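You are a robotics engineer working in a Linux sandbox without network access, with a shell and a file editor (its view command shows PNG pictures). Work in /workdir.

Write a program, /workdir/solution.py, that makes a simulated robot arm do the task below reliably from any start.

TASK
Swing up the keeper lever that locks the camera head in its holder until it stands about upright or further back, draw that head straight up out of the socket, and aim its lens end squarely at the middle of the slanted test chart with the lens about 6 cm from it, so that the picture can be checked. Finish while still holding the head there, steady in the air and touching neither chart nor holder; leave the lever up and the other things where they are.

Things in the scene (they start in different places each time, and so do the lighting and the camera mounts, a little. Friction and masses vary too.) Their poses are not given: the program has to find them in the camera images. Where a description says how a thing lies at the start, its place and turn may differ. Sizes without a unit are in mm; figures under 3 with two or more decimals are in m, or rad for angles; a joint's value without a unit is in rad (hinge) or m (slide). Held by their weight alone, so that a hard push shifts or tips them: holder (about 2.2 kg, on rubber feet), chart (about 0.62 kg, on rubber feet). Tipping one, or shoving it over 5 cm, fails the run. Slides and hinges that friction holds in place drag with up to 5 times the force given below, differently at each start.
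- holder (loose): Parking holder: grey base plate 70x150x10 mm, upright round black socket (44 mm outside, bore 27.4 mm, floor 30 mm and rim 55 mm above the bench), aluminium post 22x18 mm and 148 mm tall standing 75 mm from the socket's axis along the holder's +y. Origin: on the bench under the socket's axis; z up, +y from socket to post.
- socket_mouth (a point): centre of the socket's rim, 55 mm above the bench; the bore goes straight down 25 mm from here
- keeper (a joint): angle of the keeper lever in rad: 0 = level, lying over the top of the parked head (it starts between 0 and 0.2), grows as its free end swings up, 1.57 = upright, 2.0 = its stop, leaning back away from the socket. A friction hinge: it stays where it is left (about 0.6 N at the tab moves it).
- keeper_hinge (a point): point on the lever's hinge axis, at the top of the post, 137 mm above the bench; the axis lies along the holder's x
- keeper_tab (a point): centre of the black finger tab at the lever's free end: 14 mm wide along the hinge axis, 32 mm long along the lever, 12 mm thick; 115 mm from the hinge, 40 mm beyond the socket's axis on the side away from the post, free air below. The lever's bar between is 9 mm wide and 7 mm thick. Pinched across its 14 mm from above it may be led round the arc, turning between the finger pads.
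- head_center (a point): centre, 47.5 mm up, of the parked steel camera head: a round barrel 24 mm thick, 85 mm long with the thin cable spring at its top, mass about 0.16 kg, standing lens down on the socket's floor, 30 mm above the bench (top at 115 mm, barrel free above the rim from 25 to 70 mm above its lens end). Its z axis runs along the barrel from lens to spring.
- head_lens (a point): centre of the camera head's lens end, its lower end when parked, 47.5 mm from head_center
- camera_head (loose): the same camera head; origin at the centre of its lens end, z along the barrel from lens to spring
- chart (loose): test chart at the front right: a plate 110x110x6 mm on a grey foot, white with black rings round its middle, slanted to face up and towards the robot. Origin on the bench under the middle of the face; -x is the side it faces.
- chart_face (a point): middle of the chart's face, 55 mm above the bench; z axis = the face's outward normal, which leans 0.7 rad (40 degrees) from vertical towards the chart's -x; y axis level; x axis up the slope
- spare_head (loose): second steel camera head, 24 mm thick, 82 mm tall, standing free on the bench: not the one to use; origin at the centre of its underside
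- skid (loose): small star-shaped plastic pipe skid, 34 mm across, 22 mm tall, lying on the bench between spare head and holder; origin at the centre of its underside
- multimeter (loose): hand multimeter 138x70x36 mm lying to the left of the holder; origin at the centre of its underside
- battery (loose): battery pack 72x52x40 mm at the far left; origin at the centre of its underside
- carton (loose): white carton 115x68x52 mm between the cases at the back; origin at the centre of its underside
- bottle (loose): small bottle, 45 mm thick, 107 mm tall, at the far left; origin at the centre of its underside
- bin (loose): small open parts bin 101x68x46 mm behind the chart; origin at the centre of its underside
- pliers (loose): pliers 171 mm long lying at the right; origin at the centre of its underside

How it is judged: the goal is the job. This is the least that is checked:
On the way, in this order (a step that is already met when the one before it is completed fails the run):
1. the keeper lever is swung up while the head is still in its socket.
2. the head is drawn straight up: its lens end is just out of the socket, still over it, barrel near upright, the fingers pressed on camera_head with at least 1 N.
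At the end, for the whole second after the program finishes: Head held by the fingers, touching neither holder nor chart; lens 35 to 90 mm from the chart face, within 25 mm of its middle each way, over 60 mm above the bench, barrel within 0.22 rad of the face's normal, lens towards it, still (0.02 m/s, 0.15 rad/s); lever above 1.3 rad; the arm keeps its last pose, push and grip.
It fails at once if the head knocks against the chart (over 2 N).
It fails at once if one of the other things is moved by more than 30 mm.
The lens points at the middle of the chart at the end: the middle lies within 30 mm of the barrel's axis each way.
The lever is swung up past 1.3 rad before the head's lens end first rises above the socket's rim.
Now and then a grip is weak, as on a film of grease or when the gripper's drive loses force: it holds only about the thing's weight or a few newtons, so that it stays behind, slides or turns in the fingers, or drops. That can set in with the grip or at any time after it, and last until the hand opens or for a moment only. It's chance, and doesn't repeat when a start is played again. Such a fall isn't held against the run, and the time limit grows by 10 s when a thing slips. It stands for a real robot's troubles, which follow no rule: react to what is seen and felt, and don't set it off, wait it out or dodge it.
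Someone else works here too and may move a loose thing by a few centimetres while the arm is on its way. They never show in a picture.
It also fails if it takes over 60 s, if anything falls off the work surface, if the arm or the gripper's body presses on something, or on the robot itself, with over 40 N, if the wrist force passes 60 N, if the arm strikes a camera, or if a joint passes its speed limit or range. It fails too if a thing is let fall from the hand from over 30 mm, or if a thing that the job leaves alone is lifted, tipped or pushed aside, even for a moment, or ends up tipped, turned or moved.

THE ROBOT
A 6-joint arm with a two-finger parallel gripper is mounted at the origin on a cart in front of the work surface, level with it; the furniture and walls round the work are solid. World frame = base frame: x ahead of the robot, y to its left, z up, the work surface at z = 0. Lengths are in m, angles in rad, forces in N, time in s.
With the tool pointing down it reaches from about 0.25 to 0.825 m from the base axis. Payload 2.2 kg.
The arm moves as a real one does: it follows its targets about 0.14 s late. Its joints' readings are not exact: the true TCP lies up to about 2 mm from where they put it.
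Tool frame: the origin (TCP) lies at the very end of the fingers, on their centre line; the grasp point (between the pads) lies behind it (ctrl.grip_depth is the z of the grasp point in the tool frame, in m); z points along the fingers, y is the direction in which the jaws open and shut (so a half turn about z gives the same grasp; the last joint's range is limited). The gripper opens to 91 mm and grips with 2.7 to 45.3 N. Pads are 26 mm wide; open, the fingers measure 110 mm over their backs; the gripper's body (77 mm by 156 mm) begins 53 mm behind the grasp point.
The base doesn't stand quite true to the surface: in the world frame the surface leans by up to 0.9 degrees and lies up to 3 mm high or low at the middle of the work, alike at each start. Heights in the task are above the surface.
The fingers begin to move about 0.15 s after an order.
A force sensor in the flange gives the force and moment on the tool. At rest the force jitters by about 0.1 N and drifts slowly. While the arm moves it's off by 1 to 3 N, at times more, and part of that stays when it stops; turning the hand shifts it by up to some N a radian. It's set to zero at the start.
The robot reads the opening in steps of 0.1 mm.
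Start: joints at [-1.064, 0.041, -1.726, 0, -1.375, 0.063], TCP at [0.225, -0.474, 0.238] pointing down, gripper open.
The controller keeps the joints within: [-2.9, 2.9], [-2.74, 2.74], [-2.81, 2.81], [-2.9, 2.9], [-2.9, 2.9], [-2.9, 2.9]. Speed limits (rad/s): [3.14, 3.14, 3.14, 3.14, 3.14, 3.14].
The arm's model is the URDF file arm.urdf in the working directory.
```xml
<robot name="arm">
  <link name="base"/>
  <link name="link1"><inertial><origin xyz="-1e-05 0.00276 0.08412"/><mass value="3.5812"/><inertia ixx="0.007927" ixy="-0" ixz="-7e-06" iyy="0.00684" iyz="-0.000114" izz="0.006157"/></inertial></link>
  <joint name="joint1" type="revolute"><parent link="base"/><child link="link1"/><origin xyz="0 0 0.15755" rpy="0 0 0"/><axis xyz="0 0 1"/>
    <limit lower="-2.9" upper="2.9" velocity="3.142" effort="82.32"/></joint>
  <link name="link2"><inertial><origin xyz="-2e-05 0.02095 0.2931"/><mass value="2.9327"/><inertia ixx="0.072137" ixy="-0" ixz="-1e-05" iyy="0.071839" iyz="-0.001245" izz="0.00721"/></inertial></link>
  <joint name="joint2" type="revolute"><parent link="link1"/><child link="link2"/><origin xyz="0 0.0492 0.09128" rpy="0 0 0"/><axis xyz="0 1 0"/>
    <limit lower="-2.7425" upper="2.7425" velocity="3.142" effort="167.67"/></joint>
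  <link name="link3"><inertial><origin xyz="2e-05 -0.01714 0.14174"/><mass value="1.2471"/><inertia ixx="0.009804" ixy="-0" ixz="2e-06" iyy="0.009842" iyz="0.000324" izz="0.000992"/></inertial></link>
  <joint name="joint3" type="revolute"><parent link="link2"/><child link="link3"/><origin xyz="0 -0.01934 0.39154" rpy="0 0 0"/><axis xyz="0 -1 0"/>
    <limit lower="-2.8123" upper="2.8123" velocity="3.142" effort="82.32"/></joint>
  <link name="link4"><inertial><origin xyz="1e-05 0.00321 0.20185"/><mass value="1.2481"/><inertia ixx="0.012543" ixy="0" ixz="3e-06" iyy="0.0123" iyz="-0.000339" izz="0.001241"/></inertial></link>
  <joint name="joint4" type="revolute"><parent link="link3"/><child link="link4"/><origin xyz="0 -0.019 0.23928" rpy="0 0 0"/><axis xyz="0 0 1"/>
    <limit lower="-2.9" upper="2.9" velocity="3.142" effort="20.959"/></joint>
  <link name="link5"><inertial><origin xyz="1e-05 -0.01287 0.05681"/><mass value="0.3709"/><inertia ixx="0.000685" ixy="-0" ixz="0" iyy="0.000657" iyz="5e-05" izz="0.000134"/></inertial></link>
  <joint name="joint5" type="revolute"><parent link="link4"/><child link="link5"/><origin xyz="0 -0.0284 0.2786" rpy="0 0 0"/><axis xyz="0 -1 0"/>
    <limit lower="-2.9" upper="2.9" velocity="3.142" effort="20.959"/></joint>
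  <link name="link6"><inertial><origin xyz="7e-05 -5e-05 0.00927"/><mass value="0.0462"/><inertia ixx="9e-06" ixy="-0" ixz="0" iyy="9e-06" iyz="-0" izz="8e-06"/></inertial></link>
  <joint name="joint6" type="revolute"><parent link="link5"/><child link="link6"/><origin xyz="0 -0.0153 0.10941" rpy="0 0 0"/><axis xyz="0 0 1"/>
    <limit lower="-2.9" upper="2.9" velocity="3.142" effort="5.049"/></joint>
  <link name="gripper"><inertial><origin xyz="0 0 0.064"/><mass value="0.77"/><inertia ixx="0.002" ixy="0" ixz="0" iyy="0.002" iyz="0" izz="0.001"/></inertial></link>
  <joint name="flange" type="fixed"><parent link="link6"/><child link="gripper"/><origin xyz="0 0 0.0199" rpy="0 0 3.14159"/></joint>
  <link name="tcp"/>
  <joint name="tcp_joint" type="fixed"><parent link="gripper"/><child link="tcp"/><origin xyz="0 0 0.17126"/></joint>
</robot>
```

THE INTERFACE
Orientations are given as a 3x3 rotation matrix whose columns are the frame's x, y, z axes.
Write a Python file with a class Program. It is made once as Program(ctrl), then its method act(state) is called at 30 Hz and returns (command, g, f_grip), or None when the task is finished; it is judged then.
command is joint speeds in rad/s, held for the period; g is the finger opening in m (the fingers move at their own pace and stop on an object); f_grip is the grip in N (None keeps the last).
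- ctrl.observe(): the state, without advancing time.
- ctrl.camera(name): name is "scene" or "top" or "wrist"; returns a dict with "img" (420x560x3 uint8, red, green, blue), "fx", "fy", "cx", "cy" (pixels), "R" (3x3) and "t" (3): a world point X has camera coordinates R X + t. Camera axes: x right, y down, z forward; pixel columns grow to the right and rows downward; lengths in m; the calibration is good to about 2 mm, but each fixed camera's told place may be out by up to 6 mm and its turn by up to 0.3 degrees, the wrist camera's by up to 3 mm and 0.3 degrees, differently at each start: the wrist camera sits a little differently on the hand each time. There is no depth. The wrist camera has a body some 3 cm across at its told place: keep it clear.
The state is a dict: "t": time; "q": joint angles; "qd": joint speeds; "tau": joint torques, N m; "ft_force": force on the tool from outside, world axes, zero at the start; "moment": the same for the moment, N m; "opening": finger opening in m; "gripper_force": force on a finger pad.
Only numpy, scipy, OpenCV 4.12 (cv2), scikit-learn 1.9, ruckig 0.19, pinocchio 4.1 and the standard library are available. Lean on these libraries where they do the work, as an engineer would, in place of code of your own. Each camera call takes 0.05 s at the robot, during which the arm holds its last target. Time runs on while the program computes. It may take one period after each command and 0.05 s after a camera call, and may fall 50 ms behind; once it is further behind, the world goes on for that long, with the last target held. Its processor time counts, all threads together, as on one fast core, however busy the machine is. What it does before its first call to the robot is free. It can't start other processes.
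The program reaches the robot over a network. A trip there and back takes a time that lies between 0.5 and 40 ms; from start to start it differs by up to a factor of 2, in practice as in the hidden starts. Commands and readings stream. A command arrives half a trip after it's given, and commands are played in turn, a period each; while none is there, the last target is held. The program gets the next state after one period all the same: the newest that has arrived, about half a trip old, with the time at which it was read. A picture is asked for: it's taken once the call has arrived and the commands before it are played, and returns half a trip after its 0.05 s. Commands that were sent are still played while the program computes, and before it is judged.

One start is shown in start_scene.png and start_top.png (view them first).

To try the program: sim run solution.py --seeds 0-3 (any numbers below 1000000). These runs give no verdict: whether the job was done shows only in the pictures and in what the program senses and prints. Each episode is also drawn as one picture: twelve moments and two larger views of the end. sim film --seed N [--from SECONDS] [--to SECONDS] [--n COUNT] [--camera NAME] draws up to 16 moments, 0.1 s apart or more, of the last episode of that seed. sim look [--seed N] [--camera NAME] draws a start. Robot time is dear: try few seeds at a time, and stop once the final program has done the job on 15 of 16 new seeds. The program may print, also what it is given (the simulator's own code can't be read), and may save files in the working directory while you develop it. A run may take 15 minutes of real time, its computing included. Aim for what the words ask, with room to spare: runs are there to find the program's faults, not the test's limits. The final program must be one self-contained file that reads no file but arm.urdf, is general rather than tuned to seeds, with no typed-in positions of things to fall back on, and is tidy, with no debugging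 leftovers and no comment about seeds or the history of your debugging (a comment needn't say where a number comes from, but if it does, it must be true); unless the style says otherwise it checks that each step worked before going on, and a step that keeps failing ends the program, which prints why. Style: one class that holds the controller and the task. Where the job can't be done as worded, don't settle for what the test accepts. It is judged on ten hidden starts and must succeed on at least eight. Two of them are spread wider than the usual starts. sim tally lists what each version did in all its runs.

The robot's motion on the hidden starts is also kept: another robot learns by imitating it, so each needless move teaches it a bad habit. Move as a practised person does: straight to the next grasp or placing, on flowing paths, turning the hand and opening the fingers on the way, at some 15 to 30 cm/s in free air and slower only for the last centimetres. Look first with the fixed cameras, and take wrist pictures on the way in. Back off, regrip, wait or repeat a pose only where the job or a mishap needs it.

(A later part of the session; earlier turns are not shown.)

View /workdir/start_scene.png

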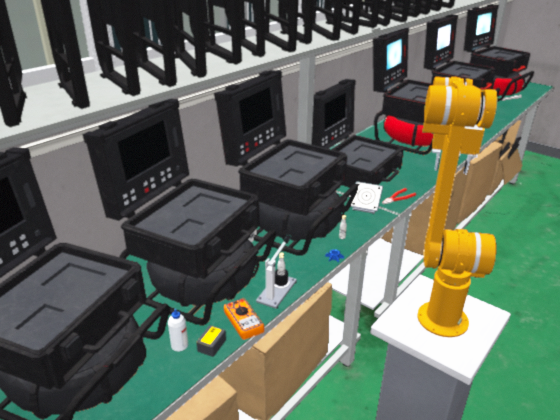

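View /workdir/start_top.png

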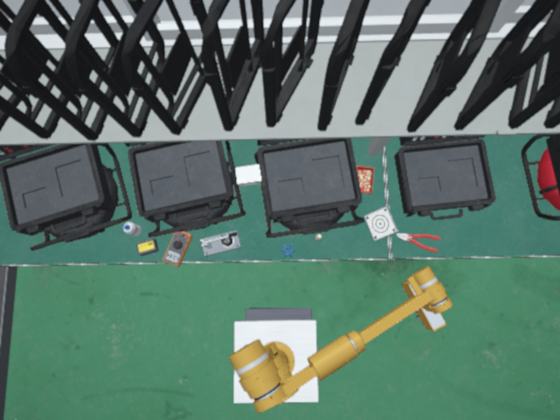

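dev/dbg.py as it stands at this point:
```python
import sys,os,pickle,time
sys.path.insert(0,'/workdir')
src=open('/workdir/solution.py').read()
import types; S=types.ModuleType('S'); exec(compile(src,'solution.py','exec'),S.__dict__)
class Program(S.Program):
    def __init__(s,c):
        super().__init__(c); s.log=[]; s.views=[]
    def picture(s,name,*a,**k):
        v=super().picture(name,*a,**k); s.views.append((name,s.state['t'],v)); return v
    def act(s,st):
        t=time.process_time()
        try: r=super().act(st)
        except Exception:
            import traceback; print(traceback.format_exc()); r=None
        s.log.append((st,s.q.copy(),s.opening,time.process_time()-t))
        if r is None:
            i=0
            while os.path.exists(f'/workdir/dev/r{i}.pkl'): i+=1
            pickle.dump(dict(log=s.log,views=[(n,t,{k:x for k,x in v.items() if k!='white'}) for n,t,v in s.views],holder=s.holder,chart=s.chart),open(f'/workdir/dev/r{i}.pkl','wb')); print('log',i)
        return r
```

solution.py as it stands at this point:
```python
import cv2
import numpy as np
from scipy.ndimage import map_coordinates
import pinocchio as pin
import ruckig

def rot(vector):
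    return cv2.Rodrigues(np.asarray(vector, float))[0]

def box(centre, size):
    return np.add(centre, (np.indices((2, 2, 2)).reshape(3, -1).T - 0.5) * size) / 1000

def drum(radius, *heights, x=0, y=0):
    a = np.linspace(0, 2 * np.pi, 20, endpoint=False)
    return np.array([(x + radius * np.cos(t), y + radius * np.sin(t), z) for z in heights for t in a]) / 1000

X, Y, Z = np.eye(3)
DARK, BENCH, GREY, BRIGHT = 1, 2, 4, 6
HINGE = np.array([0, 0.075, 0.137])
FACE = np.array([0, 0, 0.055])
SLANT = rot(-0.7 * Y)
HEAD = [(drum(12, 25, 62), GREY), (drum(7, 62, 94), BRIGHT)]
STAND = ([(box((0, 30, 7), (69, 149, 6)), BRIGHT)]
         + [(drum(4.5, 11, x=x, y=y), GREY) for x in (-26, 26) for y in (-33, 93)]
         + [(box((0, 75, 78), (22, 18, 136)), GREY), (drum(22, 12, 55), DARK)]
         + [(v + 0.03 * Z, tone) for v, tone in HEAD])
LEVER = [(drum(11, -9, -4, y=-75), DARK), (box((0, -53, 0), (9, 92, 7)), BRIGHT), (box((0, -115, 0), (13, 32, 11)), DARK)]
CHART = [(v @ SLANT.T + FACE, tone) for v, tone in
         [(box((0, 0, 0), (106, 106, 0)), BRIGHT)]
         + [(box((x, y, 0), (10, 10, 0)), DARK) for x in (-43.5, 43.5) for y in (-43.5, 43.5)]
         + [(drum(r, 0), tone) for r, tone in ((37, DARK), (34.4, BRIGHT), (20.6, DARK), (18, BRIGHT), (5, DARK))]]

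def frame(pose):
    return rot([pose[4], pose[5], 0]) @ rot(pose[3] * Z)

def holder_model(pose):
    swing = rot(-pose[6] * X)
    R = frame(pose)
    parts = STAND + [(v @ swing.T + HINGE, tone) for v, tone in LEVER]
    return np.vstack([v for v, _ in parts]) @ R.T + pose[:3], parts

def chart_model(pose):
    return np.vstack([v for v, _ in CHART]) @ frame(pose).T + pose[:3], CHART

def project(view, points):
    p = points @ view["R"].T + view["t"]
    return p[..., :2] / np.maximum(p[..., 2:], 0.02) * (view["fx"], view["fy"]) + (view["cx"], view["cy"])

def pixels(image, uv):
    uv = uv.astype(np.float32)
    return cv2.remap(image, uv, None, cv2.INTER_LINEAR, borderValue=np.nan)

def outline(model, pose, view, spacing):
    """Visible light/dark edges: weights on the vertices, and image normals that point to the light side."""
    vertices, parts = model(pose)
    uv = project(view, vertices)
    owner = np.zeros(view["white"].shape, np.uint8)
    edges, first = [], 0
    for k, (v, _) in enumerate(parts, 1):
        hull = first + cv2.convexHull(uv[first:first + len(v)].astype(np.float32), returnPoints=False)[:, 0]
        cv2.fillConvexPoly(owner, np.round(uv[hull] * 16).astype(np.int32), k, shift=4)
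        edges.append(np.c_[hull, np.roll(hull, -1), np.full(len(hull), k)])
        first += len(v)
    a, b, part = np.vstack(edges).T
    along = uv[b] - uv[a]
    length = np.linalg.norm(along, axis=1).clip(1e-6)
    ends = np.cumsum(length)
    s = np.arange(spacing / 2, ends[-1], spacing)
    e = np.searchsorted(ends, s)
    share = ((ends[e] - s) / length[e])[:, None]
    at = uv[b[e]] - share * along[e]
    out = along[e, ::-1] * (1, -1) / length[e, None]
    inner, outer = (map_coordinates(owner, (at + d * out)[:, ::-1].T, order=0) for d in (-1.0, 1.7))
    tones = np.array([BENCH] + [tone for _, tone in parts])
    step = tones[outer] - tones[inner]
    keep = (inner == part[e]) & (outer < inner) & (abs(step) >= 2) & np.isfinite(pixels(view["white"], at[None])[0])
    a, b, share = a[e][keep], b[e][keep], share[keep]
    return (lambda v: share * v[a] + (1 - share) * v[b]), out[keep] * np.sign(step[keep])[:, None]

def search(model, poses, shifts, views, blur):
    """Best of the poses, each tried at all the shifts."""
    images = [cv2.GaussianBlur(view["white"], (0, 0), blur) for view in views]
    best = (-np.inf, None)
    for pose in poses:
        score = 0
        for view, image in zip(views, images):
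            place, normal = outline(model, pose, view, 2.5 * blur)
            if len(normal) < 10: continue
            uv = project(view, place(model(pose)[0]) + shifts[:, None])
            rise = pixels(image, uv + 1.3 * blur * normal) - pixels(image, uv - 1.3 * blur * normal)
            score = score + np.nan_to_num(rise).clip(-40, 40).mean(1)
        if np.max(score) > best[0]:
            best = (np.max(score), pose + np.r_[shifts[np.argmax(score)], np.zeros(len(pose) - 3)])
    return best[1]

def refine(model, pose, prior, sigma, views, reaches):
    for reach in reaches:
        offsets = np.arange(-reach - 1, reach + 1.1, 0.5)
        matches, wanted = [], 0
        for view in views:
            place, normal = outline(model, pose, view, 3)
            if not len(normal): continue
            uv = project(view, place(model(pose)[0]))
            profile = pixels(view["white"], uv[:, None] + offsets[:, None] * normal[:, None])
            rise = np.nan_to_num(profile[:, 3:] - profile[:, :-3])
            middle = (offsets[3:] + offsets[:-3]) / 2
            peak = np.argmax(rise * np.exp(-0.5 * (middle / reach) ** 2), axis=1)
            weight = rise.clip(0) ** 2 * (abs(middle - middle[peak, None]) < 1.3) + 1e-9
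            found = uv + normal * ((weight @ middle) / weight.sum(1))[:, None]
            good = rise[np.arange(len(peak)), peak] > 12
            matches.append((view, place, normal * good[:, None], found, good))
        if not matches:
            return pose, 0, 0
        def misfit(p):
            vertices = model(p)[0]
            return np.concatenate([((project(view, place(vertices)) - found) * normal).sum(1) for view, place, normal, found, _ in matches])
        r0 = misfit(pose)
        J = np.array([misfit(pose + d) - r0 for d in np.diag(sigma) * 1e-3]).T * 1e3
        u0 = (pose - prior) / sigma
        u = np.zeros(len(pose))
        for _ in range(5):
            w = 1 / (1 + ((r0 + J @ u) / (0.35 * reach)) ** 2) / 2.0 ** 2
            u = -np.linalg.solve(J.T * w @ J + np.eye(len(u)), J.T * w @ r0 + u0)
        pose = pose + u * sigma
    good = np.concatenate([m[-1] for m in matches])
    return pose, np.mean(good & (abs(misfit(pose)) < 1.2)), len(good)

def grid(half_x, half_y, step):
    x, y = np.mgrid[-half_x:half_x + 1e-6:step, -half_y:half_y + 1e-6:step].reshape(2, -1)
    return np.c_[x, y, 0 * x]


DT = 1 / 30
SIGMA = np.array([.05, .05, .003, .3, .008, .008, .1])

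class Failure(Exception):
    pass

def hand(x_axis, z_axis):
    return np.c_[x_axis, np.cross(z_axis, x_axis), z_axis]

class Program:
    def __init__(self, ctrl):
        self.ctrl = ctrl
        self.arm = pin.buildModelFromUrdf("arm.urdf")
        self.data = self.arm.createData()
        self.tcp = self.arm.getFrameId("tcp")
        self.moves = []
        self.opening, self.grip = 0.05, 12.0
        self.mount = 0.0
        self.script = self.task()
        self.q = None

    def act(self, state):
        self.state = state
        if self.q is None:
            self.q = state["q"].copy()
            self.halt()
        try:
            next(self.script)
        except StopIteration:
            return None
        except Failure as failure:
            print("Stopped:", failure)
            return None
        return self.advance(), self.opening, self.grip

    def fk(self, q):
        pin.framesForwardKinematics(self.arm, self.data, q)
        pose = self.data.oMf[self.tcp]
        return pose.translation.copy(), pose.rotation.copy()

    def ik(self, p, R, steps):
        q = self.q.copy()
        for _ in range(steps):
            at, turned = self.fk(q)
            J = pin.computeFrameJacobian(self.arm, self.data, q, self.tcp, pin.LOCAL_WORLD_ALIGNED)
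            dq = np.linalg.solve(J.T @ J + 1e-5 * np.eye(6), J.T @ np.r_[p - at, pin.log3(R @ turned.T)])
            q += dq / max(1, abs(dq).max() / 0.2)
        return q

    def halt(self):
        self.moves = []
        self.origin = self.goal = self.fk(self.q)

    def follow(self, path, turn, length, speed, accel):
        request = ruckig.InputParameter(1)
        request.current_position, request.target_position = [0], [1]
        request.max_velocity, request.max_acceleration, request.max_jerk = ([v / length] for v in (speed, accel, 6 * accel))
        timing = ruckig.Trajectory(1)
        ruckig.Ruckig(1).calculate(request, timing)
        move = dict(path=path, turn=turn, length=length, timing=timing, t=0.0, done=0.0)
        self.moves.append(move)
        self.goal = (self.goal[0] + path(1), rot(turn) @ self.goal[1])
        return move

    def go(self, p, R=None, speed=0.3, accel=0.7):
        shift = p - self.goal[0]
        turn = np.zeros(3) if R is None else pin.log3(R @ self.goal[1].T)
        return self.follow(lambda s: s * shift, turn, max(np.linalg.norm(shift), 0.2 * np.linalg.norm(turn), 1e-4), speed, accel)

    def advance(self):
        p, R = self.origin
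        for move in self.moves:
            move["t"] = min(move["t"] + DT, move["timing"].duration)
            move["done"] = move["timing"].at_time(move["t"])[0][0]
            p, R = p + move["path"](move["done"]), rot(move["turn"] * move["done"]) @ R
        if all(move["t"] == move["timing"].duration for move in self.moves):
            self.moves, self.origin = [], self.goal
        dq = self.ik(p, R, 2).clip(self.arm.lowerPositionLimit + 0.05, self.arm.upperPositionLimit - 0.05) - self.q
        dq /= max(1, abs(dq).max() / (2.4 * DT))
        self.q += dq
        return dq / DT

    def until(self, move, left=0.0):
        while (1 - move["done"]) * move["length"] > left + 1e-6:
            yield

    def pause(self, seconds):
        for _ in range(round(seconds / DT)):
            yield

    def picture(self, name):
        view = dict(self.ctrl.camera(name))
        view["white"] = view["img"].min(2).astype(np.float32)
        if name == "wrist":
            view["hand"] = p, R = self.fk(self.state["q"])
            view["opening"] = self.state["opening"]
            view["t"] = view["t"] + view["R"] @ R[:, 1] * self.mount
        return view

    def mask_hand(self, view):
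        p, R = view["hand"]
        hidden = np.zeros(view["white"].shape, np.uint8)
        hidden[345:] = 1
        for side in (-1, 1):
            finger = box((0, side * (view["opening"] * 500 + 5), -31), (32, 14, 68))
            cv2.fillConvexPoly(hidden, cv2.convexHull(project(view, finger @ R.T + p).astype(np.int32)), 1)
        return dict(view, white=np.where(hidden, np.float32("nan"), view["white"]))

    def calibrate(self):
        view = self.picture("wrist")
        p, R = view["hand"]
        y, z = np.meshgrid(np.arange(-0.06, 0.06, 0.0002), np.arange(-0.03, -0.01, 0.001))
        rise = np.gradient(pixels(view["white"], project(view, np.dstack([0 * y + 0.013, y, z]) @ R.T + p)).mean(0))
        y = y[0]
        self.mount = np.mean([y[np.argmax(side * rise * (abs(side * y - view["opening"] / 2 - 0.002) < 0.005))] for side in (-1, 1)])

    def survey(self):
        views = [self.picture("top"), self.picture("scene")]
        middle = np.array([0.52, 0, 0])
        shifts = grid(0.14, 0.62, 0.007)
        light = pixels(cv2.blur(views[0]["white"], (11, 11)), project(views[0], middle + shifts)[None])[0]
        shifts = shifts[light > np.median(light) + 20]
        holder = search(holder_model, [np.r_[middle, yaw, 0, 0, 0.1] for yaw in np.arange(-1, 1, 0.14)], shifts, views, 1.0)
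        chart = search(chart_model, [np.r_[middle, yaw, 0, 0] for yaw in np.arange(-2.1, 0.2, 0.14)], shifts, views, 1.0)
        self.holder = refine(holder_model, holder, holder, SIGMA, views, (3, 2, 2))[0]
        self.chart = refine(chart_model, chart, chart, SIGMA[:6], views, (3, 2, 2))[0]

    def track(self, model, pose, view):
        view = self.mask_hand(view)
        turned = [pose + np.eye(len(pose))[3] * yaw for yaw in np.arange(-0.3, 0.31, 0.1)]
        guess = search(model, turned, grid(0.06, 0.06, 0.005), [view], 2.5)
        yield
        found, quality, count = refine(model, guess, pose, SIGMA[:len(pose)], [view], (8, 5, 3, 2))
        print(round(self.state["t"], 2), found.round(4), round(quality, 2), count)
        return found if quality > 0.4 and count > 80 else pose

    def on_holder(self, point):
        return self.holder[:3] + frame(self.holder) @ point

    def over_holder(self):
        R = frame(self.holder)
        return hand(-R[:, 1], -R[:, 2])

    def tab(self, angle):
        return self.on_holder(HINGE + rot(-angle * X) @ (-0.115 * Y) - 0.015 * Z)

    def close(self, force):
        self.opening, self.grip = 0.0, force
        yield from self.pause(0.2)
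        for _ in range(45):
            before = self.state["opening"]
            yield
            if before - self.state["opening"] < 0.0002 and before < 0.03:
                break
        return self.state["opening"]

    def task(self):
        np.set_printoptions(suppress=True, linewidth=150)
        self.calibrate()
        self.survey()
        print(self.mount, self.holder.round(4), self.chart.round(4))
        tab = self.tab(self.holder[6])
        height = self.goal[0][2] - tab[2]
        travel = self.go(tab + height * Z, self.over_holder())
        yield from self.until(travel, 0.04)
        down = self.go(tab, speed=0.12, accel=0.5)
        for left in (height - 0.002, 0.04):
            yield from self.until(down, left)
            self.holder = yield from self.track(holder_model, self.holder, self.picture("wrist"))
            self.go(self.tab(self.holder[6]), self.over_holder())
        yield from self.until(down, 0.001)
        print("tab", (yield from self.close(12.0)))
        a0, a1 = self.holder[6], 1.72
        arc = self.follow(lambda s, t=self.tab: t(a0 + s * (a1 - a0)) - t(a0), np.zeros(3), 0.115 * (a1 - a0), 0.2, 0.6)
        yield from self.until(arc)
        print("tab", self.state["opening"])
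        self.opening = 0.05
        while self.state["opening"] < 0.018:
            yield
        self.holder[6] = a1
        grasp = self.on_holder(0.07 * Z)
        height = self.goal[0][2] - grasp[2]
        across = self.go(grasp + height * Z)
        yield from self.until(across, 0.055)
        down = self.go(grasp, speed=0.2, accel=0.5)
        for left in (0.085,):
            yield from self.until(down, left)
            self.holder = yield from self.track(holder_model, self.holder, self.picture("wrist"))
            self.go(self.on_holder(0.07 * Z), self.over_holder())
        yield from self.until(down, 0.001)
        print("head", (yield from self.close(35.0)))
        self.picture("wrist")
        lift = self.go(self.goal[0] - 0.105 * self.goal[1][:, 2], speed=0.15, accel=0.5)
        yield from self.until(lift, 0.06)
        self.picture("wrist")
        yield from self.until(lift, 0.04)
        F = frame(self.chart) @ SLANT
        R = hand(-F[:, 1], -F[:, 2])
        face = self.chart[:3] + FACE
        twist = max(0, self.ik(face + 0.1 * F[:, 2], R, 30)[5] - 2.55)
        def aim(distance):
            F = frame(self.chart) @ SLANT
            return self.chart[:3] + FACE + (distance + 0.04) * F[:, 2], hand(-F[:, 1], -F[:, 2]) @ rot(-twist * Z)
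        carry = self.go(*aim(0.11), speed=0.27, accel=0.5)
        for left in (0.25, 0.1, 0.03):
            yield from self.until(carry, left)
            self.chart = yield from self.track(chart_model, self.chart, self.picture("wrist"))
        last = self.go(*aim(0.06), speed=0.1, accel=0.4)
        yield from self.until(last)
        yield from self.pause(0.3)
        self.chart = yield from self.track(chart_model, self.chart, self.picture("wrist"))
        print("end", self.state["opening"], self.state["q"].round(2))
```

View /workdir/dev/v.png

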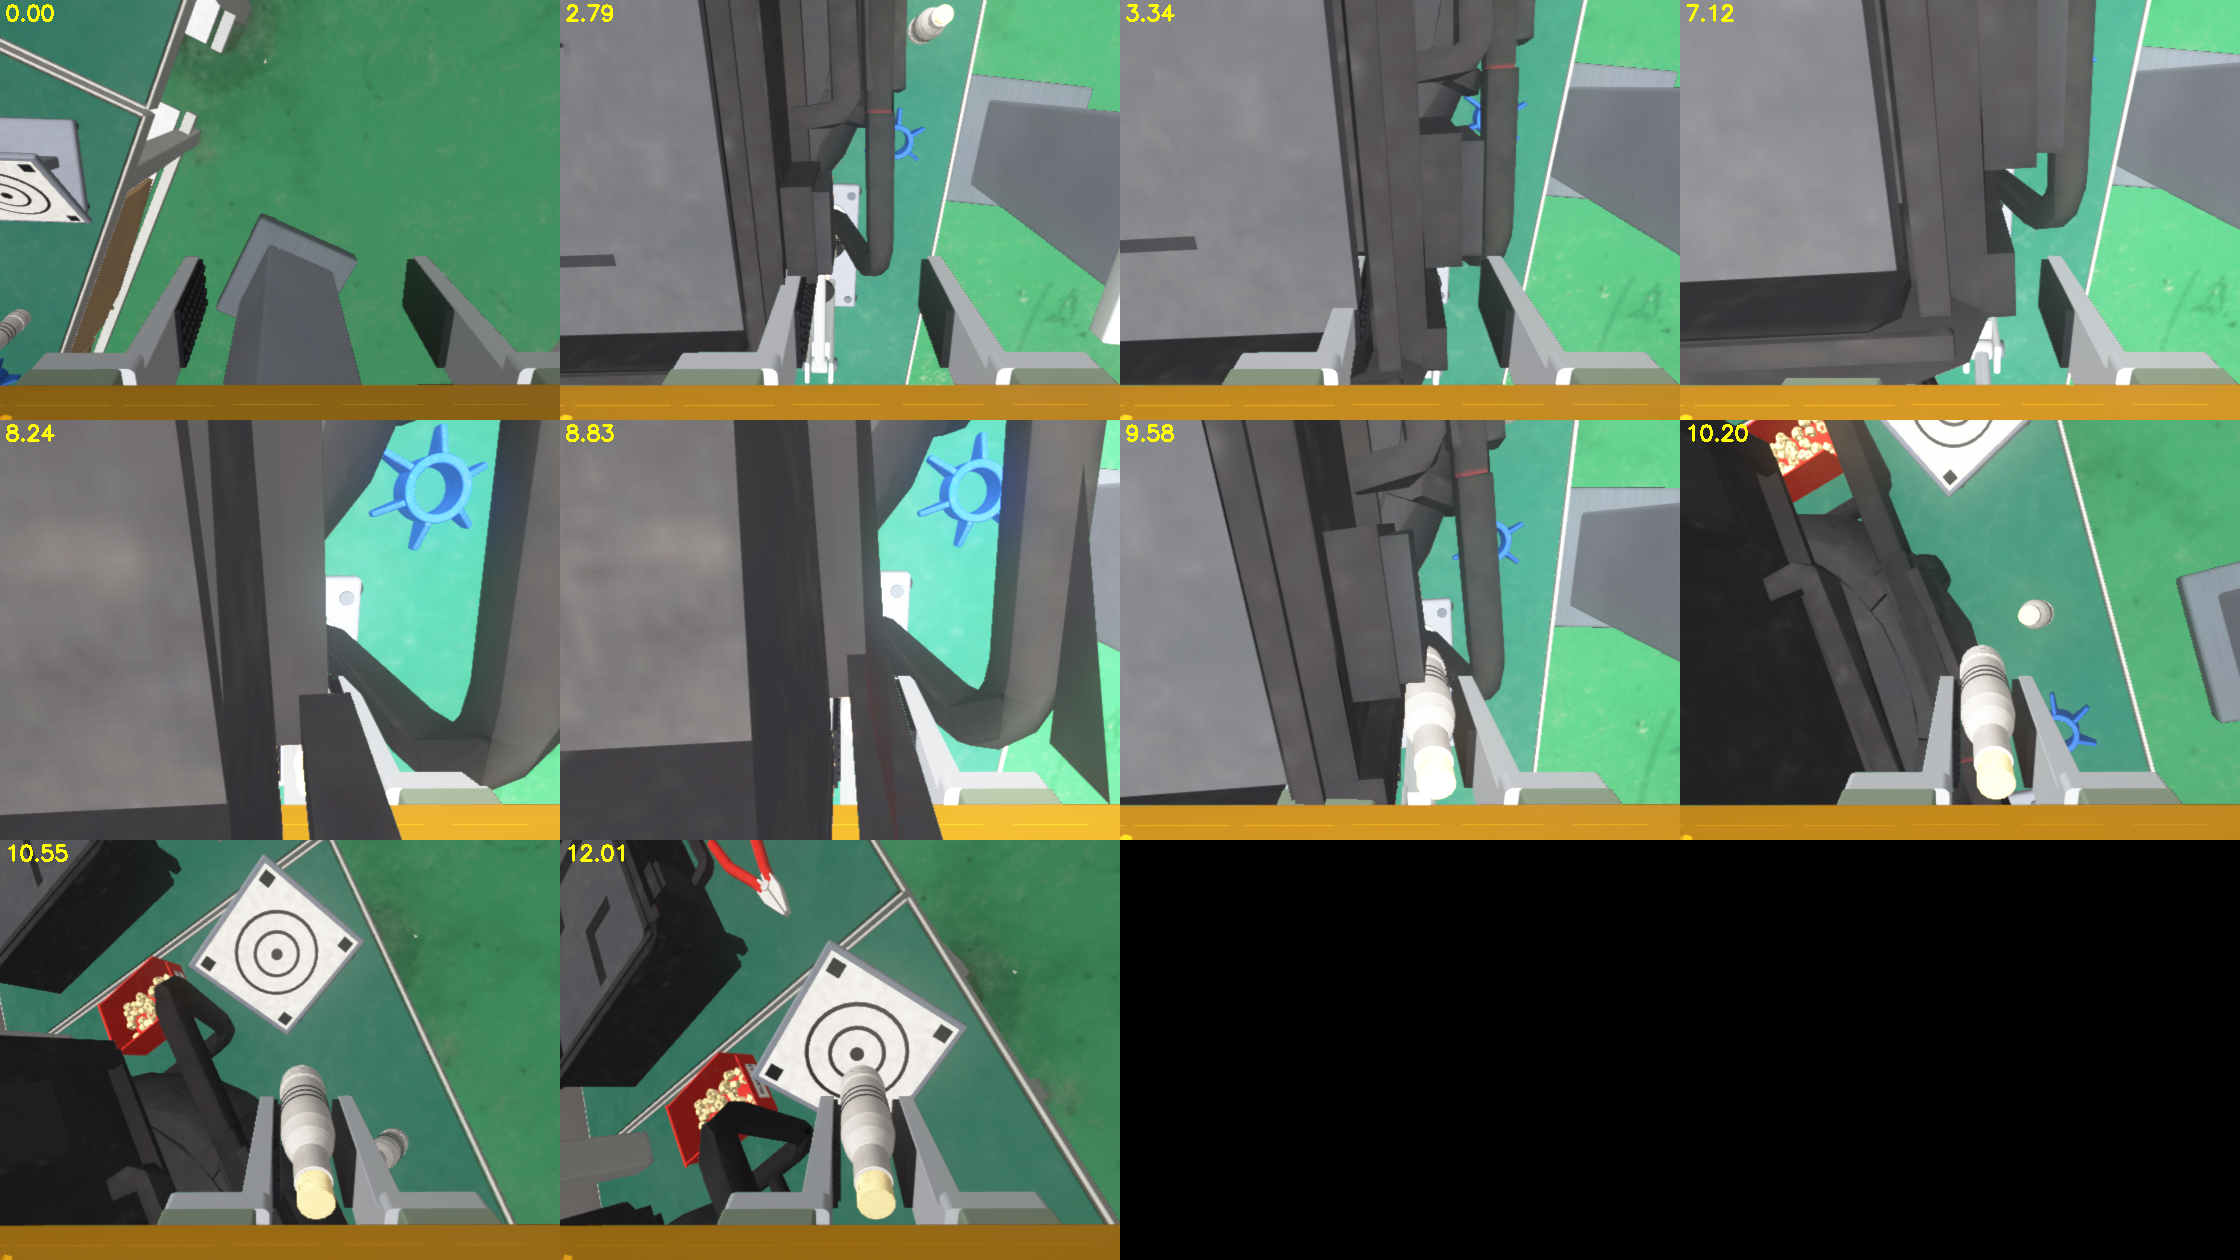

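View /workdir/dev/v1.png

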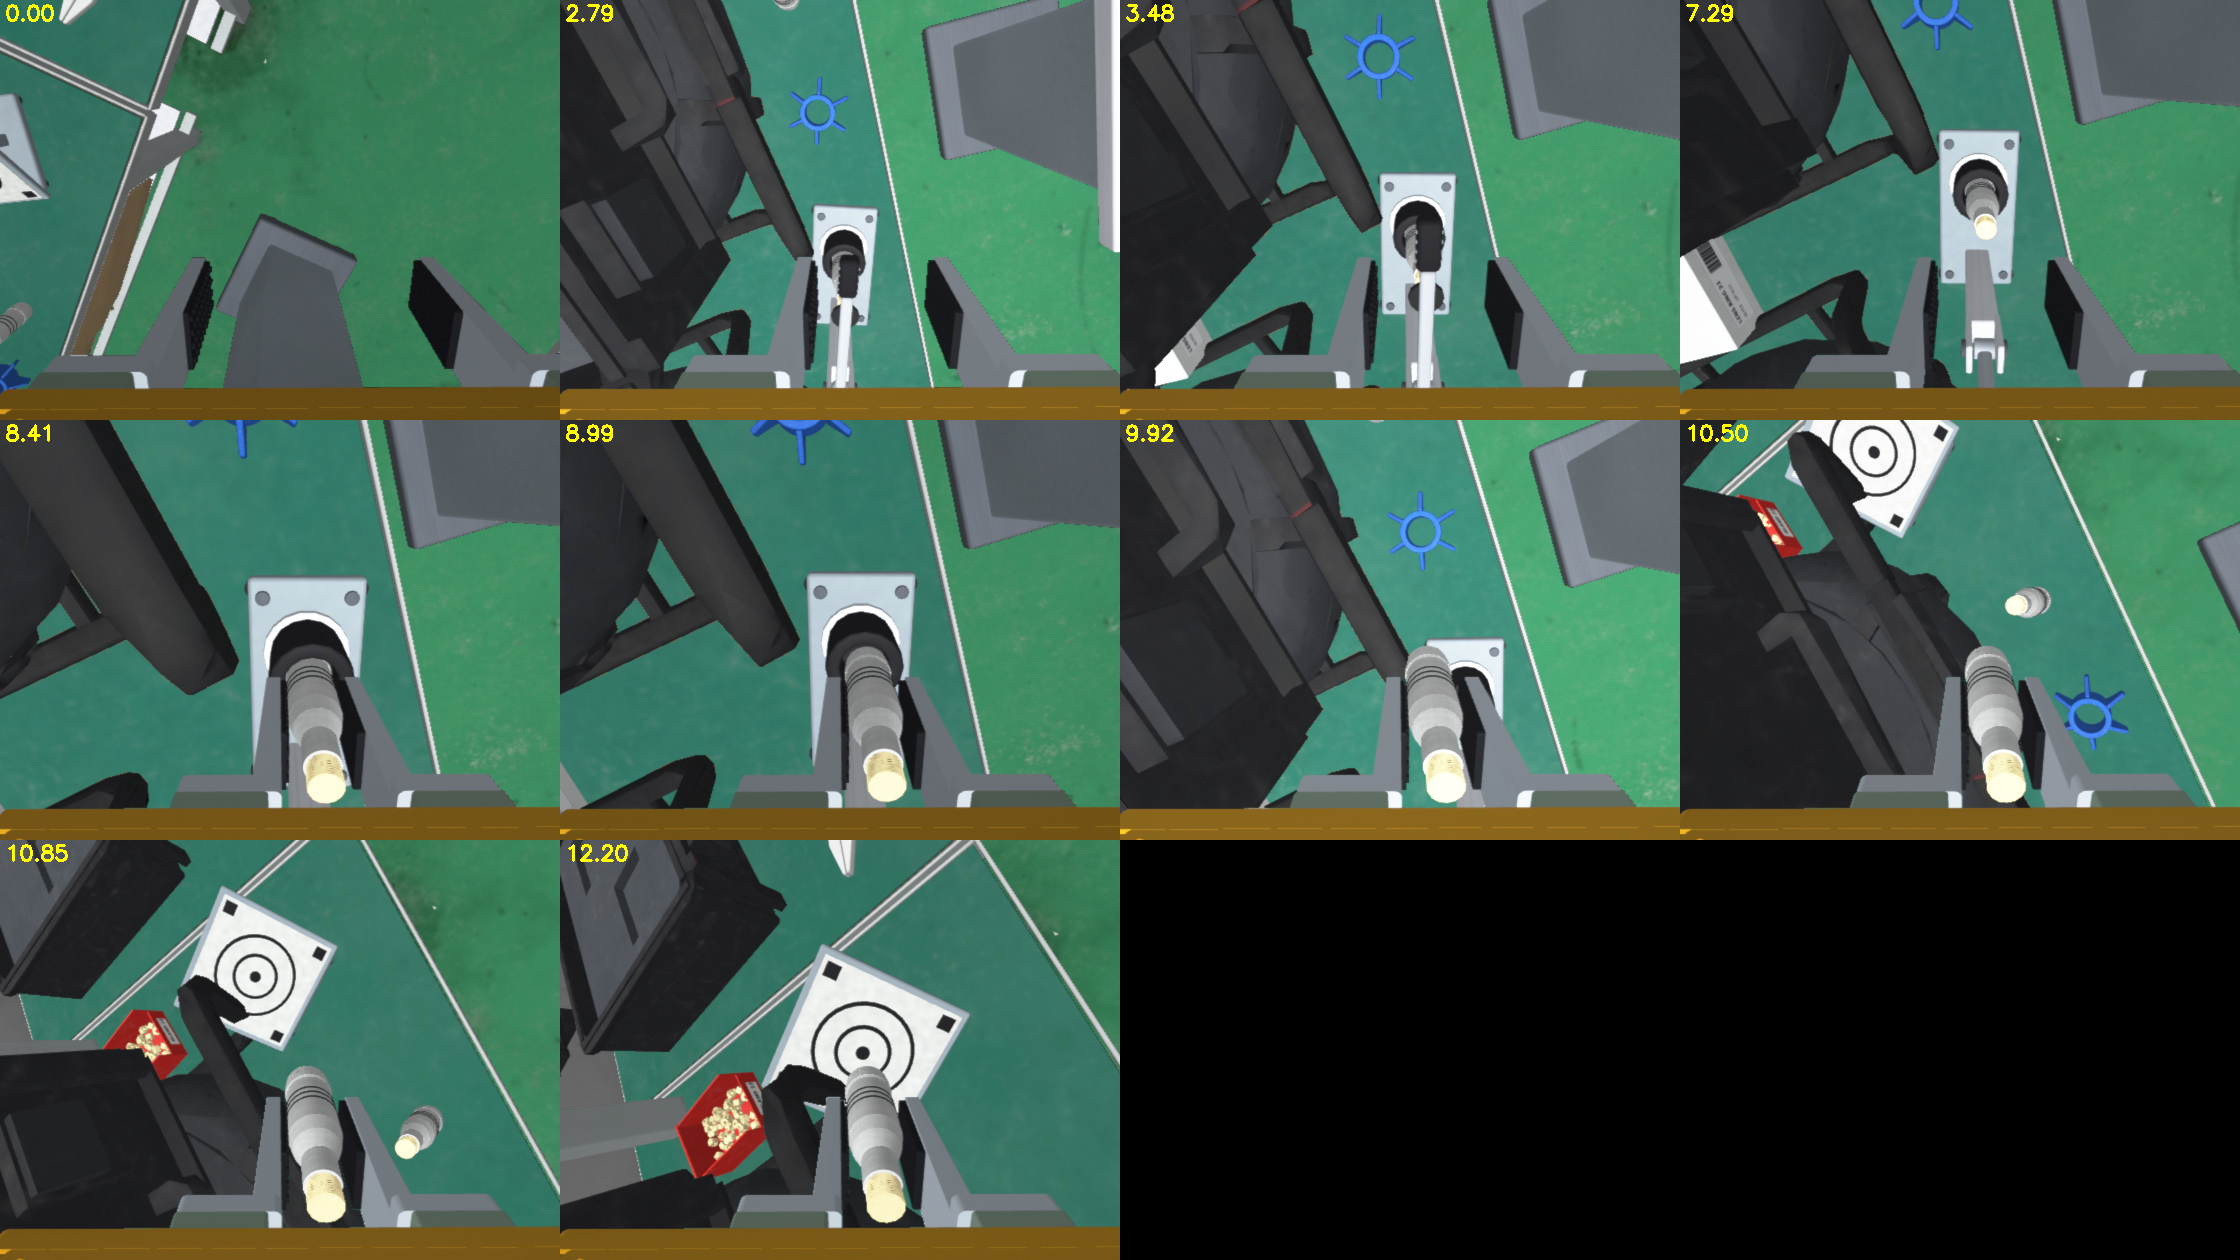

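```bash
cd /workdir; python3 - <<'E'
s=open('solution.py').read()
a=s.index("        height = self.goal[0][2] - tab[2]"); b=s.index("        yield from self.until(down, 0.001)")
s=s[:a]+'''        travel = self.go(tab + (-0.05, 0.01, 0.095), self.over_holder())
        yield from self.until(travel, 0.015)
        self.holder = yield from self.track(holder_model, self.holder, self.picture("wrist"))
        self.opening = 0.045
        across = self.go(self.tab(self.holder[6]) + 0.075 * Z, self.over_holder())
        yield from self.until(across, 0.045)
        down = self.go(self.tab(self.holder[6]), speed=0.12, accel=0.5)
        for left in (0.04,):
            yield from self.until(down, left)
            self.holder = yield from self.track(holder_model, self.holder, self.picture("wrist"))
            self.go(self.tab(self.holder[6]), self.over_holder())
'''+s[b:]
s=s.replace("self.opening, self.grip = 0.05, 12.0","self.opening, self.grip = 0.091, 12.0")
open('solution.py','w').write(s)
E
sim run dev/dbg.py --seeds 2-11 | grep -v drawn; sim tally
```

```text
seed 2: ran (14.28 s, 0.47 s of it while the program computed)
  peaks (forces smoothed over 0.04 s; joint_speed as a share of its limit): {'wrist_N': 8.61, 'joint_speed': 0.34}; upsets: ['chart was moved 19 mm at 11.7 s']
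  printed:
    0.0004999999999996362 [ 0.5024  0.1005 -0.0042 -0.1414 -0.0012  0.0003  0.1228] [ 0.5372 -0.4448 -0.0017 -0.9597  0.0001 -0.0001]
    3.01 [ 0.4976  0.1029 -0.0028 -0.1817  0.0021  0.0113  0.2419] 0.81 242
    3.73 [ 0.4966  0.1019 -0.0018 -0.1834 -0.0002  0.0096  0.1895] 0.87 327
    tab 0.013888000000000001
    tab 0.013888000000000001
    7.51 [ 0.4954  0.1008 -0.0012 -0.19    0.0016  0.0097  1.72  ] 0.87 350
    head 0.023684
    10.57 [ 0.4772 -0.5048 -0.0017 -1.2597  0.0001 -0.0001] 0 0
    11.18 [ 0.5411 -0.4498 -0.0044 -1.2515 -0.002   0.001 ] 0.91 434
    11.53 [ 0.5441 -0.4486 -0.0062 -1.2429 -0.0021  0.0019] 0.99 471
    12.98 [ 0.5611 -0.4568 -0.0054 -1.2405 -0.001   0.0014] 0.85 499
    end 0.023684 [-0.39  0.17 -2.04 -0.93 -0.66  2.85]
    log 4
seed 3: ran (13.62 s, 0.5 s of it while the program computed)
  peaks (forces smoothed over 0.04 s; joint_speed as a share of its limit): {'wrist_N': 8.63, 'joint_speed': 0.36}; upsets: ['chart was moved 25 mm at 1.4 s']
  printed:
    0.0006999999999996384 [ 0.4959  0.0358  0.0028 -0.2111 -0.0007  0.0019  0.1832] [ 0.4666 -0.4019  0.0023 -1.3365  0.0002  0.0001]
    2.78 [ 0.4912  0.0414  0.0026 -0.1843 -0.001   0.0089  0.1831] 0.7 248
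    3.6 [ 0.4902  0.041   0.0021 -0.1845 -0.0035  0.0054  0.1429] 0.7 330
    tab 0.013888000000000001
    tab 0.013888000000000001
    7.39 [ 0.49    0.0404  0.002  -0.1842  0.0019  0.0047  1.72  ] 0.64 356
    head 0.023684
    10.01 [ 0.4066 -0.4619  0.0023 -1.6365  0.0002  0.0001] 0 0
    10.63 [ 0.45   -0.3786 -0.0033 -1.3095 -0.002   0.0006] 0.87 396
    10.98 [ 0.4515 -0.3772 -0.0044 -1.3033 -0.0006  0.0003] 0.95 495
    12.32 [ 0.4528 -0.3758 -0.003  -1.3034  0.0014  0.0001] 0.86 535
    end 0.023684 [-0.28 -0.08 -2.29 -0.93 -0.75  2.57]
    log 3
seed 4: ran (14.12 s, 0.53 s of it while the program computed)
  peaks (forces smoothed over 0.04 s; joint_speed as a share of its limit): {'wrist_N': 6.85, 'joint_speed': 0.38}
  printed:
    0.0006999999999996349 [ 0.4517  0.0724  0.0057 -0.1866  0.0007  0.0013  0.1922] [ 0.5202 -0.4249 -0.0001 -1.2562 -0.0001  0.0001]
    2.9 [ 0.4557  0.0702  0.0022 -0.1854  0.0027  0.0082  0.1948] 0.83 217
    3.79 [ 0.4554  0.0709 -0.0004 -0.1848 -0.0003  0.006   0.153 ] 0.78 332
    tab 0.013888000000000001
    tab 0.013888000000000001
    7.58 [ 0.4553  0.0706 -0.0009 -0.1852  0.0041  0.0061  1.72  ] 0.75 351
    head 0.023684
    10.4 [ 0.4602 -0.4849 -0.0001 -1.5562 -0.0001  0.0001] 0 0
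    11.02 [ 0.5344 -0.434  -0.0063 -0.9677 -0.0012  0.0004] 0.89 423
    11.38 [ 0.5353 -0.4329 -0.0071 -0.9738 -0.0013  0.0012] 0.95 467
    12.82 [ 0.5357 -0.4282 -0.0043 -0.9575  0.0029 -0.0008] 0.81 504
    end 0.000496 [-0.47  0.04 -2.18 -0.86 -0.43  2.19]
    log 5
seed 5: ran (14.02 s, 0.52 s of it while the program computed)
  peaks (forces smoothed over 0.04 s; joint_speed as a share of its limit): {'wrist_N': 8.6, 'joint_speed': 0.34}
  printed:
    0.0016999999999996289 [ 0.5119  0.0549  0.0037 -0.1332  0.0005  0.0009  0.0774] [ 0.5398 -0.4225  0.0003 -1.68    0.0001 -0.0001]
    2.92 [ 0.5075  0.0527  0.0019 -0.137   0.0037  0.0086  0.0616] 0.63 226
    3.77 [ 0.5073  0.0538  0.0009 -0.1335  0.0007  0.006   0.0057] 0.55 323
    tab 0.013888000000000001
    tab 0.013888000000000001
    7.67 [ 0.507   0.0534  0.0003 -0.1348  0.0026  0.0065  1.72  ] 0.55 342
    head 0.023684
    10.43 [ 0.4798 -0.4825  0.0003 -1.98    0.0001 -0.0001] 0 0
    11.01 [ 0.5405 -0.4267 -0.0011 -1.6823  0.0007 -0.0014] 0.63 388
    11.36 [ 0.5411 -0.4267 -0.0027 -1.5754  0.0017 -0.0031] 0.62 475
    12.72 [ 0.5418 -0.4259 -0.0045 -1.2033  0.003  -0.0027] 0.87 526
    end 0.023684 [-0.27  0.31 -1.85 -0.86 -0.96  2.49]
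    log 2
seed 6: ran (14.12 s, 0.47 s of it while the program computed)
  peaks (forces smoothed over 0.04 s; joint_speed as a share of its limit): {'wrist_N': 8.35, 'joint_speed': 0.35}
  printed:
    0.00149999999999963 [ 0.4582  0.1072  0.0008 -0.0785 -0.0002  0.002   0.1482] [ 0.4748 -0.4602  0.0005 -1.6414 -0.     -0.0003]
    2.92 [ 0.4454  0.1108  0.0016 -0.0762  0.0014  0.0078  0.1516] 0.85 259
    3.51 [ 0.4447  0.1102  0.0024 -0.0779 -0.0001  0.0062  0.1291] 0.87 338
    tab 0.013888000000000001
    tab 0.013888000000000001
    7.33 [ 0.4444  0.1093  0.0035 -0.0791  0.0041  0.0056  1.72  ] 0.83 342
    head 0.023684
    10.42 [ 0.4148 -0.5202  0.0005 -1.9414 -0.     -0.0003] 0 0
    11.03 [ 0.4725 -0.4634 -0.0028 -1.3941 -0.0009  0.0009] 0.97 436
    11.38 [ 0.473  -0.462  -0.0042 -1.3938 -0.0011  0.0009] 1.0 474
    12.82 [ 0.4739 -0.4586 -0.003  -1.3945 -0.      0.0019] 0.85 524
    end 0.023684 [-0.42  0.1  -2.11 -0.93 -0.73  2.37]
    log 6
seed 7: ran (14.17 s, 0.5 s of it while the program computed)
  peaks (forces smoothed over 0.04 s; joint_speed as a share of its limit): {'wrist_N': 8.34, 'joint_speed': 0.34}
  printed:
    -0.0002000000000003596 [ 0.5085  0.0718 -0.0014 -0.1502  0.0003  0.0011  0.1432] [ 0.4967 -0.4454 -0.0005 -1.2527  0.0003  0.    ]
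    2.89 [ 0.5101  0.0782 -0.0004 -0.1639  0.0039  0.0059  0.193 ] 0.7 203
    3.75 [ 0.5091  0.0794 -0.001  -0.1677  0.0016  0.0088  0.1455] 0.67 328
    tab 0.013888000000000001
    tab 0.013888000000000001
    7.53 [ 0.5091  0.077   0.0013 -0.1653  0.0055  0.009   1.72  ] 0.77 348
    head 0.023684
    10.46 [ 0.4367 -0.5054 -0.0005 -1.5527  0.0003  0.    ] 0 0
    11.07 [ 0.5015 -0.4478 -0.0046 -1.2811 -0.0012  0.0016] 0.97 388
    11.43 [ 0.5032 -0.4466 -0.0059 -1.2823 -0.0014  0.002 ] 1.0 472
    12.87 [ 0.503  -0.4441 -0.0041 -1.2794  0.0001  0.0017] 0.85 531
    end 0.023684 [-0.4   0.1  -2.12 -0.94 -0.67  2.6 ]
    log 7
seed 8: ran (15.24 s, 0.54 s of it while the program computed)
  peaks (forces smoothed over 0.04 s; joint_speed as a share of its limit): {'wrist_N': 9.73, 'joint_speed': 0.46}; upsets: ['chart was moved 16 mm at 12.7 s']
  printed:
    -0.0006000000000003607 [ 0.4498  0.2069  0.0064 -0.0433  0.0005  0.0017  0.1796] [ 0.4685 -0.4304  0.0011 -0.7887 -0.     -0.    ]
    3.35 [ 0.4478  0.2144  0.0032 -0.0376  0.0034  0.0119  0.178 ] 0.8 240
    4.21 [ 0.4473  0.2147  0.0015 -0.0372 -0.0008  0.0094  0.1157] 0.9 332
    tab 0.013888000000000001
    tab 0.013888000000000001
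    8.03 [ 0.4468  0.2141  0.001  -0.0375  0.0027  0.0099  1.72  ] 0.85 353
    head 0.023684
    11.48 [ 0.4085 -0.4904  0.0011 -1.0887 -0.     -0.    ] 0 0
    12.1 [ 0.4731 -0.4294 -0.0048 -0.5876  0.0002 -0.0018] 0.57 412
    12.46 [ 0.4782 -0.4278 -0.0081 -1.0632 -0.0025  0.0022] 0.54 467
    13.94 [ 0.4854 -0.412  -0.0041 -1.3425 -0.002   0.0033] 0.76 456
    end 0.023684 [-0.48 -0.07 -2.29 -0.9  -0.47  2.85]
    log 8
seed 9: ran (14.11 s, 0.52 s of it while the program computed)
  peaks (forces smoothed over 0.04 s; joint_speed as a share of its limit): {'wrist_N': 10.41, 'joint_speed': 0.38}; upsets: ['chart was moved 22 mm at 11.7 s']
  printed:
    0.0017999999999996283 [ 0.4568  0.1338 -0.0031 -0.2531  0.0003  0.0004  0.1083] [ 0.4629 -0.3456 -0.0011 -1.0285  0.      0.0001]
    3.09 [ 0.4526  0.138  -0.0017 -0.2708  0.0032  0.0063  0.1324] 0.81 242
    3.88 [ 0.4515  0.1365 -0.0002 -0.2722  0.0008  0.0072  0.1292] 0.86 323
    tab 0.013888000000000001
    tab 0.013888000000000001
    7.7 [ 0.4507  0.1355  0.0008 -0.2742  0.0046  0.0074  1.72  ] 0.85 341
    head 0.023684
    10.52 [ 0.4029 -0.4056 -0.0011 -1.3285  0.      0.0001] 0 0
    11.11 [ 0.4613 -0.3535 -0.0041 -1.0387 -0.0011  0.0017] 0.99 314
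    11.46 [ 0.4632 -0.3513 -0.0049 -1.0404 -0.0012  0.0023] 1.0 492
    12.81 [ 0.444  -0.3577 -0.0029 -1.0378  0.0021  0.0008] 0.82 566
    end 0.023684 [-0.32 -0.22 -2.41 -0.9  -0.57  2.57]
    log 9
seed 10: ran (14.32 s, 0.4 s of it while the program computed)
  peaks (forces smoothed over 0.04 s; joint_speed as a share of its limit): {'wrist_N': 9.07, 'joint_speed': 0.3}
  printed:
    -0.0016000000000003546 [0.5428 0.0826 0.0021 0.0218 0.0014 0.0001 0.0881] [ 0.4952 -0.4494  0.0019 -1.2257  0.0002  0.    ]
    2.94 [0.5433 0.0826 0.0004 0.0157 0.0014 0.0027 0.0881] 0.55 205
    3.79 [0.5573 0.0159 0.0003 0.1098 0.0007 0.0022 0.0881] 0.11 432
    tab 0.013888000000000001
    tab 0.013888000000000001
    7.62 [ 0.5423  0.09   -0.0001  0.0131 -0.0013 -0.0022  1.72  ] 0.22 348
    head 0.023684
    10.6 [ 0.4352 -0.5094  0.0019 -1.5257  0.0002  0.    ] 0 0
    11.22 [ 0.5003 -0.4568 -0.0055 -1.2262 -0.0014  0.0014] 0.93 352
    11.57 [ 0.5028 -0.4566 -0.0075 -1.2264 -0.0017  0.0017] 1.0 471
    13.03 [ 0.5031 -0.4541 -0.0062 -1.2239 -0.0011  0.0022] 0.86 524
    end 0.023684 [-0.44  0.09 -2.13 -0.94 -0.6   2.58]
    log 10
seed 11: ran (13.73 s, 0.44 s of it while the program computed)
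  peaks (forces smoothed over 0.04 s; joint_speed as a share of its limit): {'wrist_N': 8.42, 'joint_speed': 0.35}
  printed:
    0.0008999999999996372 [ 0.5317  0.0476  0.0022 -0.2523  0.0005  0.0025  0.1951] [ 0.4898 -0.3709  0.0021 -1.1077  0.0003  0.0003]
    2.85 [ 0.5361  0.0534 -0.     -0.2824  0.0016  0.0078  0.2392] 0.58 202
    3.7 [ 0.5334  0.0734  0.0006 -0.2906  0.0011  0.0072  0.304 ] 0.1 305
    tab 0.013888000000000001
    tab 0.013888000000000001
    7.46 [0.5523 0.0029 0.0005 0.0524 0.0015 0.0089 1.714 ] 0.11 420
    head 0.023684
    10.08 [ 0.4298 -0.4309  0.0021 -1.4077  0.0003  0.0003] 0 0
    10.7 [ 0.4974 -0.3717 -0.0013 -1.0999  0.0005 -0.0011] 0.66 334
    11.05 [ 0.5002 -0.3719 -0.0037 -1.1028  0.001   0.    ] 0.74 487
    12.43 [ 0.5031 -0.369  -0.0057 -1.0991  0.0026  0.0005] 0.81 513
    end 0.023684 [-0.32 -0.07 -2.28 -0.93 -0.61  2.57]
    log 11
10 run
version 1, dev/probe.py: 2 runs, on seeds 0-1; peak wrist force 0 N, highest fall 0 mm, largest shift of a thing to be left alone 0 mm
version 2, dev/survey.py: 2 runs, on seeds 1-2; peak wrist force 1 N, highest fall 0 mm, largest shift of a thing to be left alone 0 mm
version 3, dev/touch.py: 1 runs, on seeds 8; peak wrist force 1 N, highest fall 0 mm, largest shift of a thing to be left alone 0 mm
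version 4, dev/dbg.py: 2 runs, on seeds 0-1; peak wrist force 12 N, highest fall 0 mm, largest shift of a thing to be left alone 0 mm
version 5, dev/dbg.py: 12 runs, on seeds 0-11; peak wrist force 12 N, highest fall 0 mm, largest shift of a thing to be left alone 0 mm
The program as it stands hasn't run.
```

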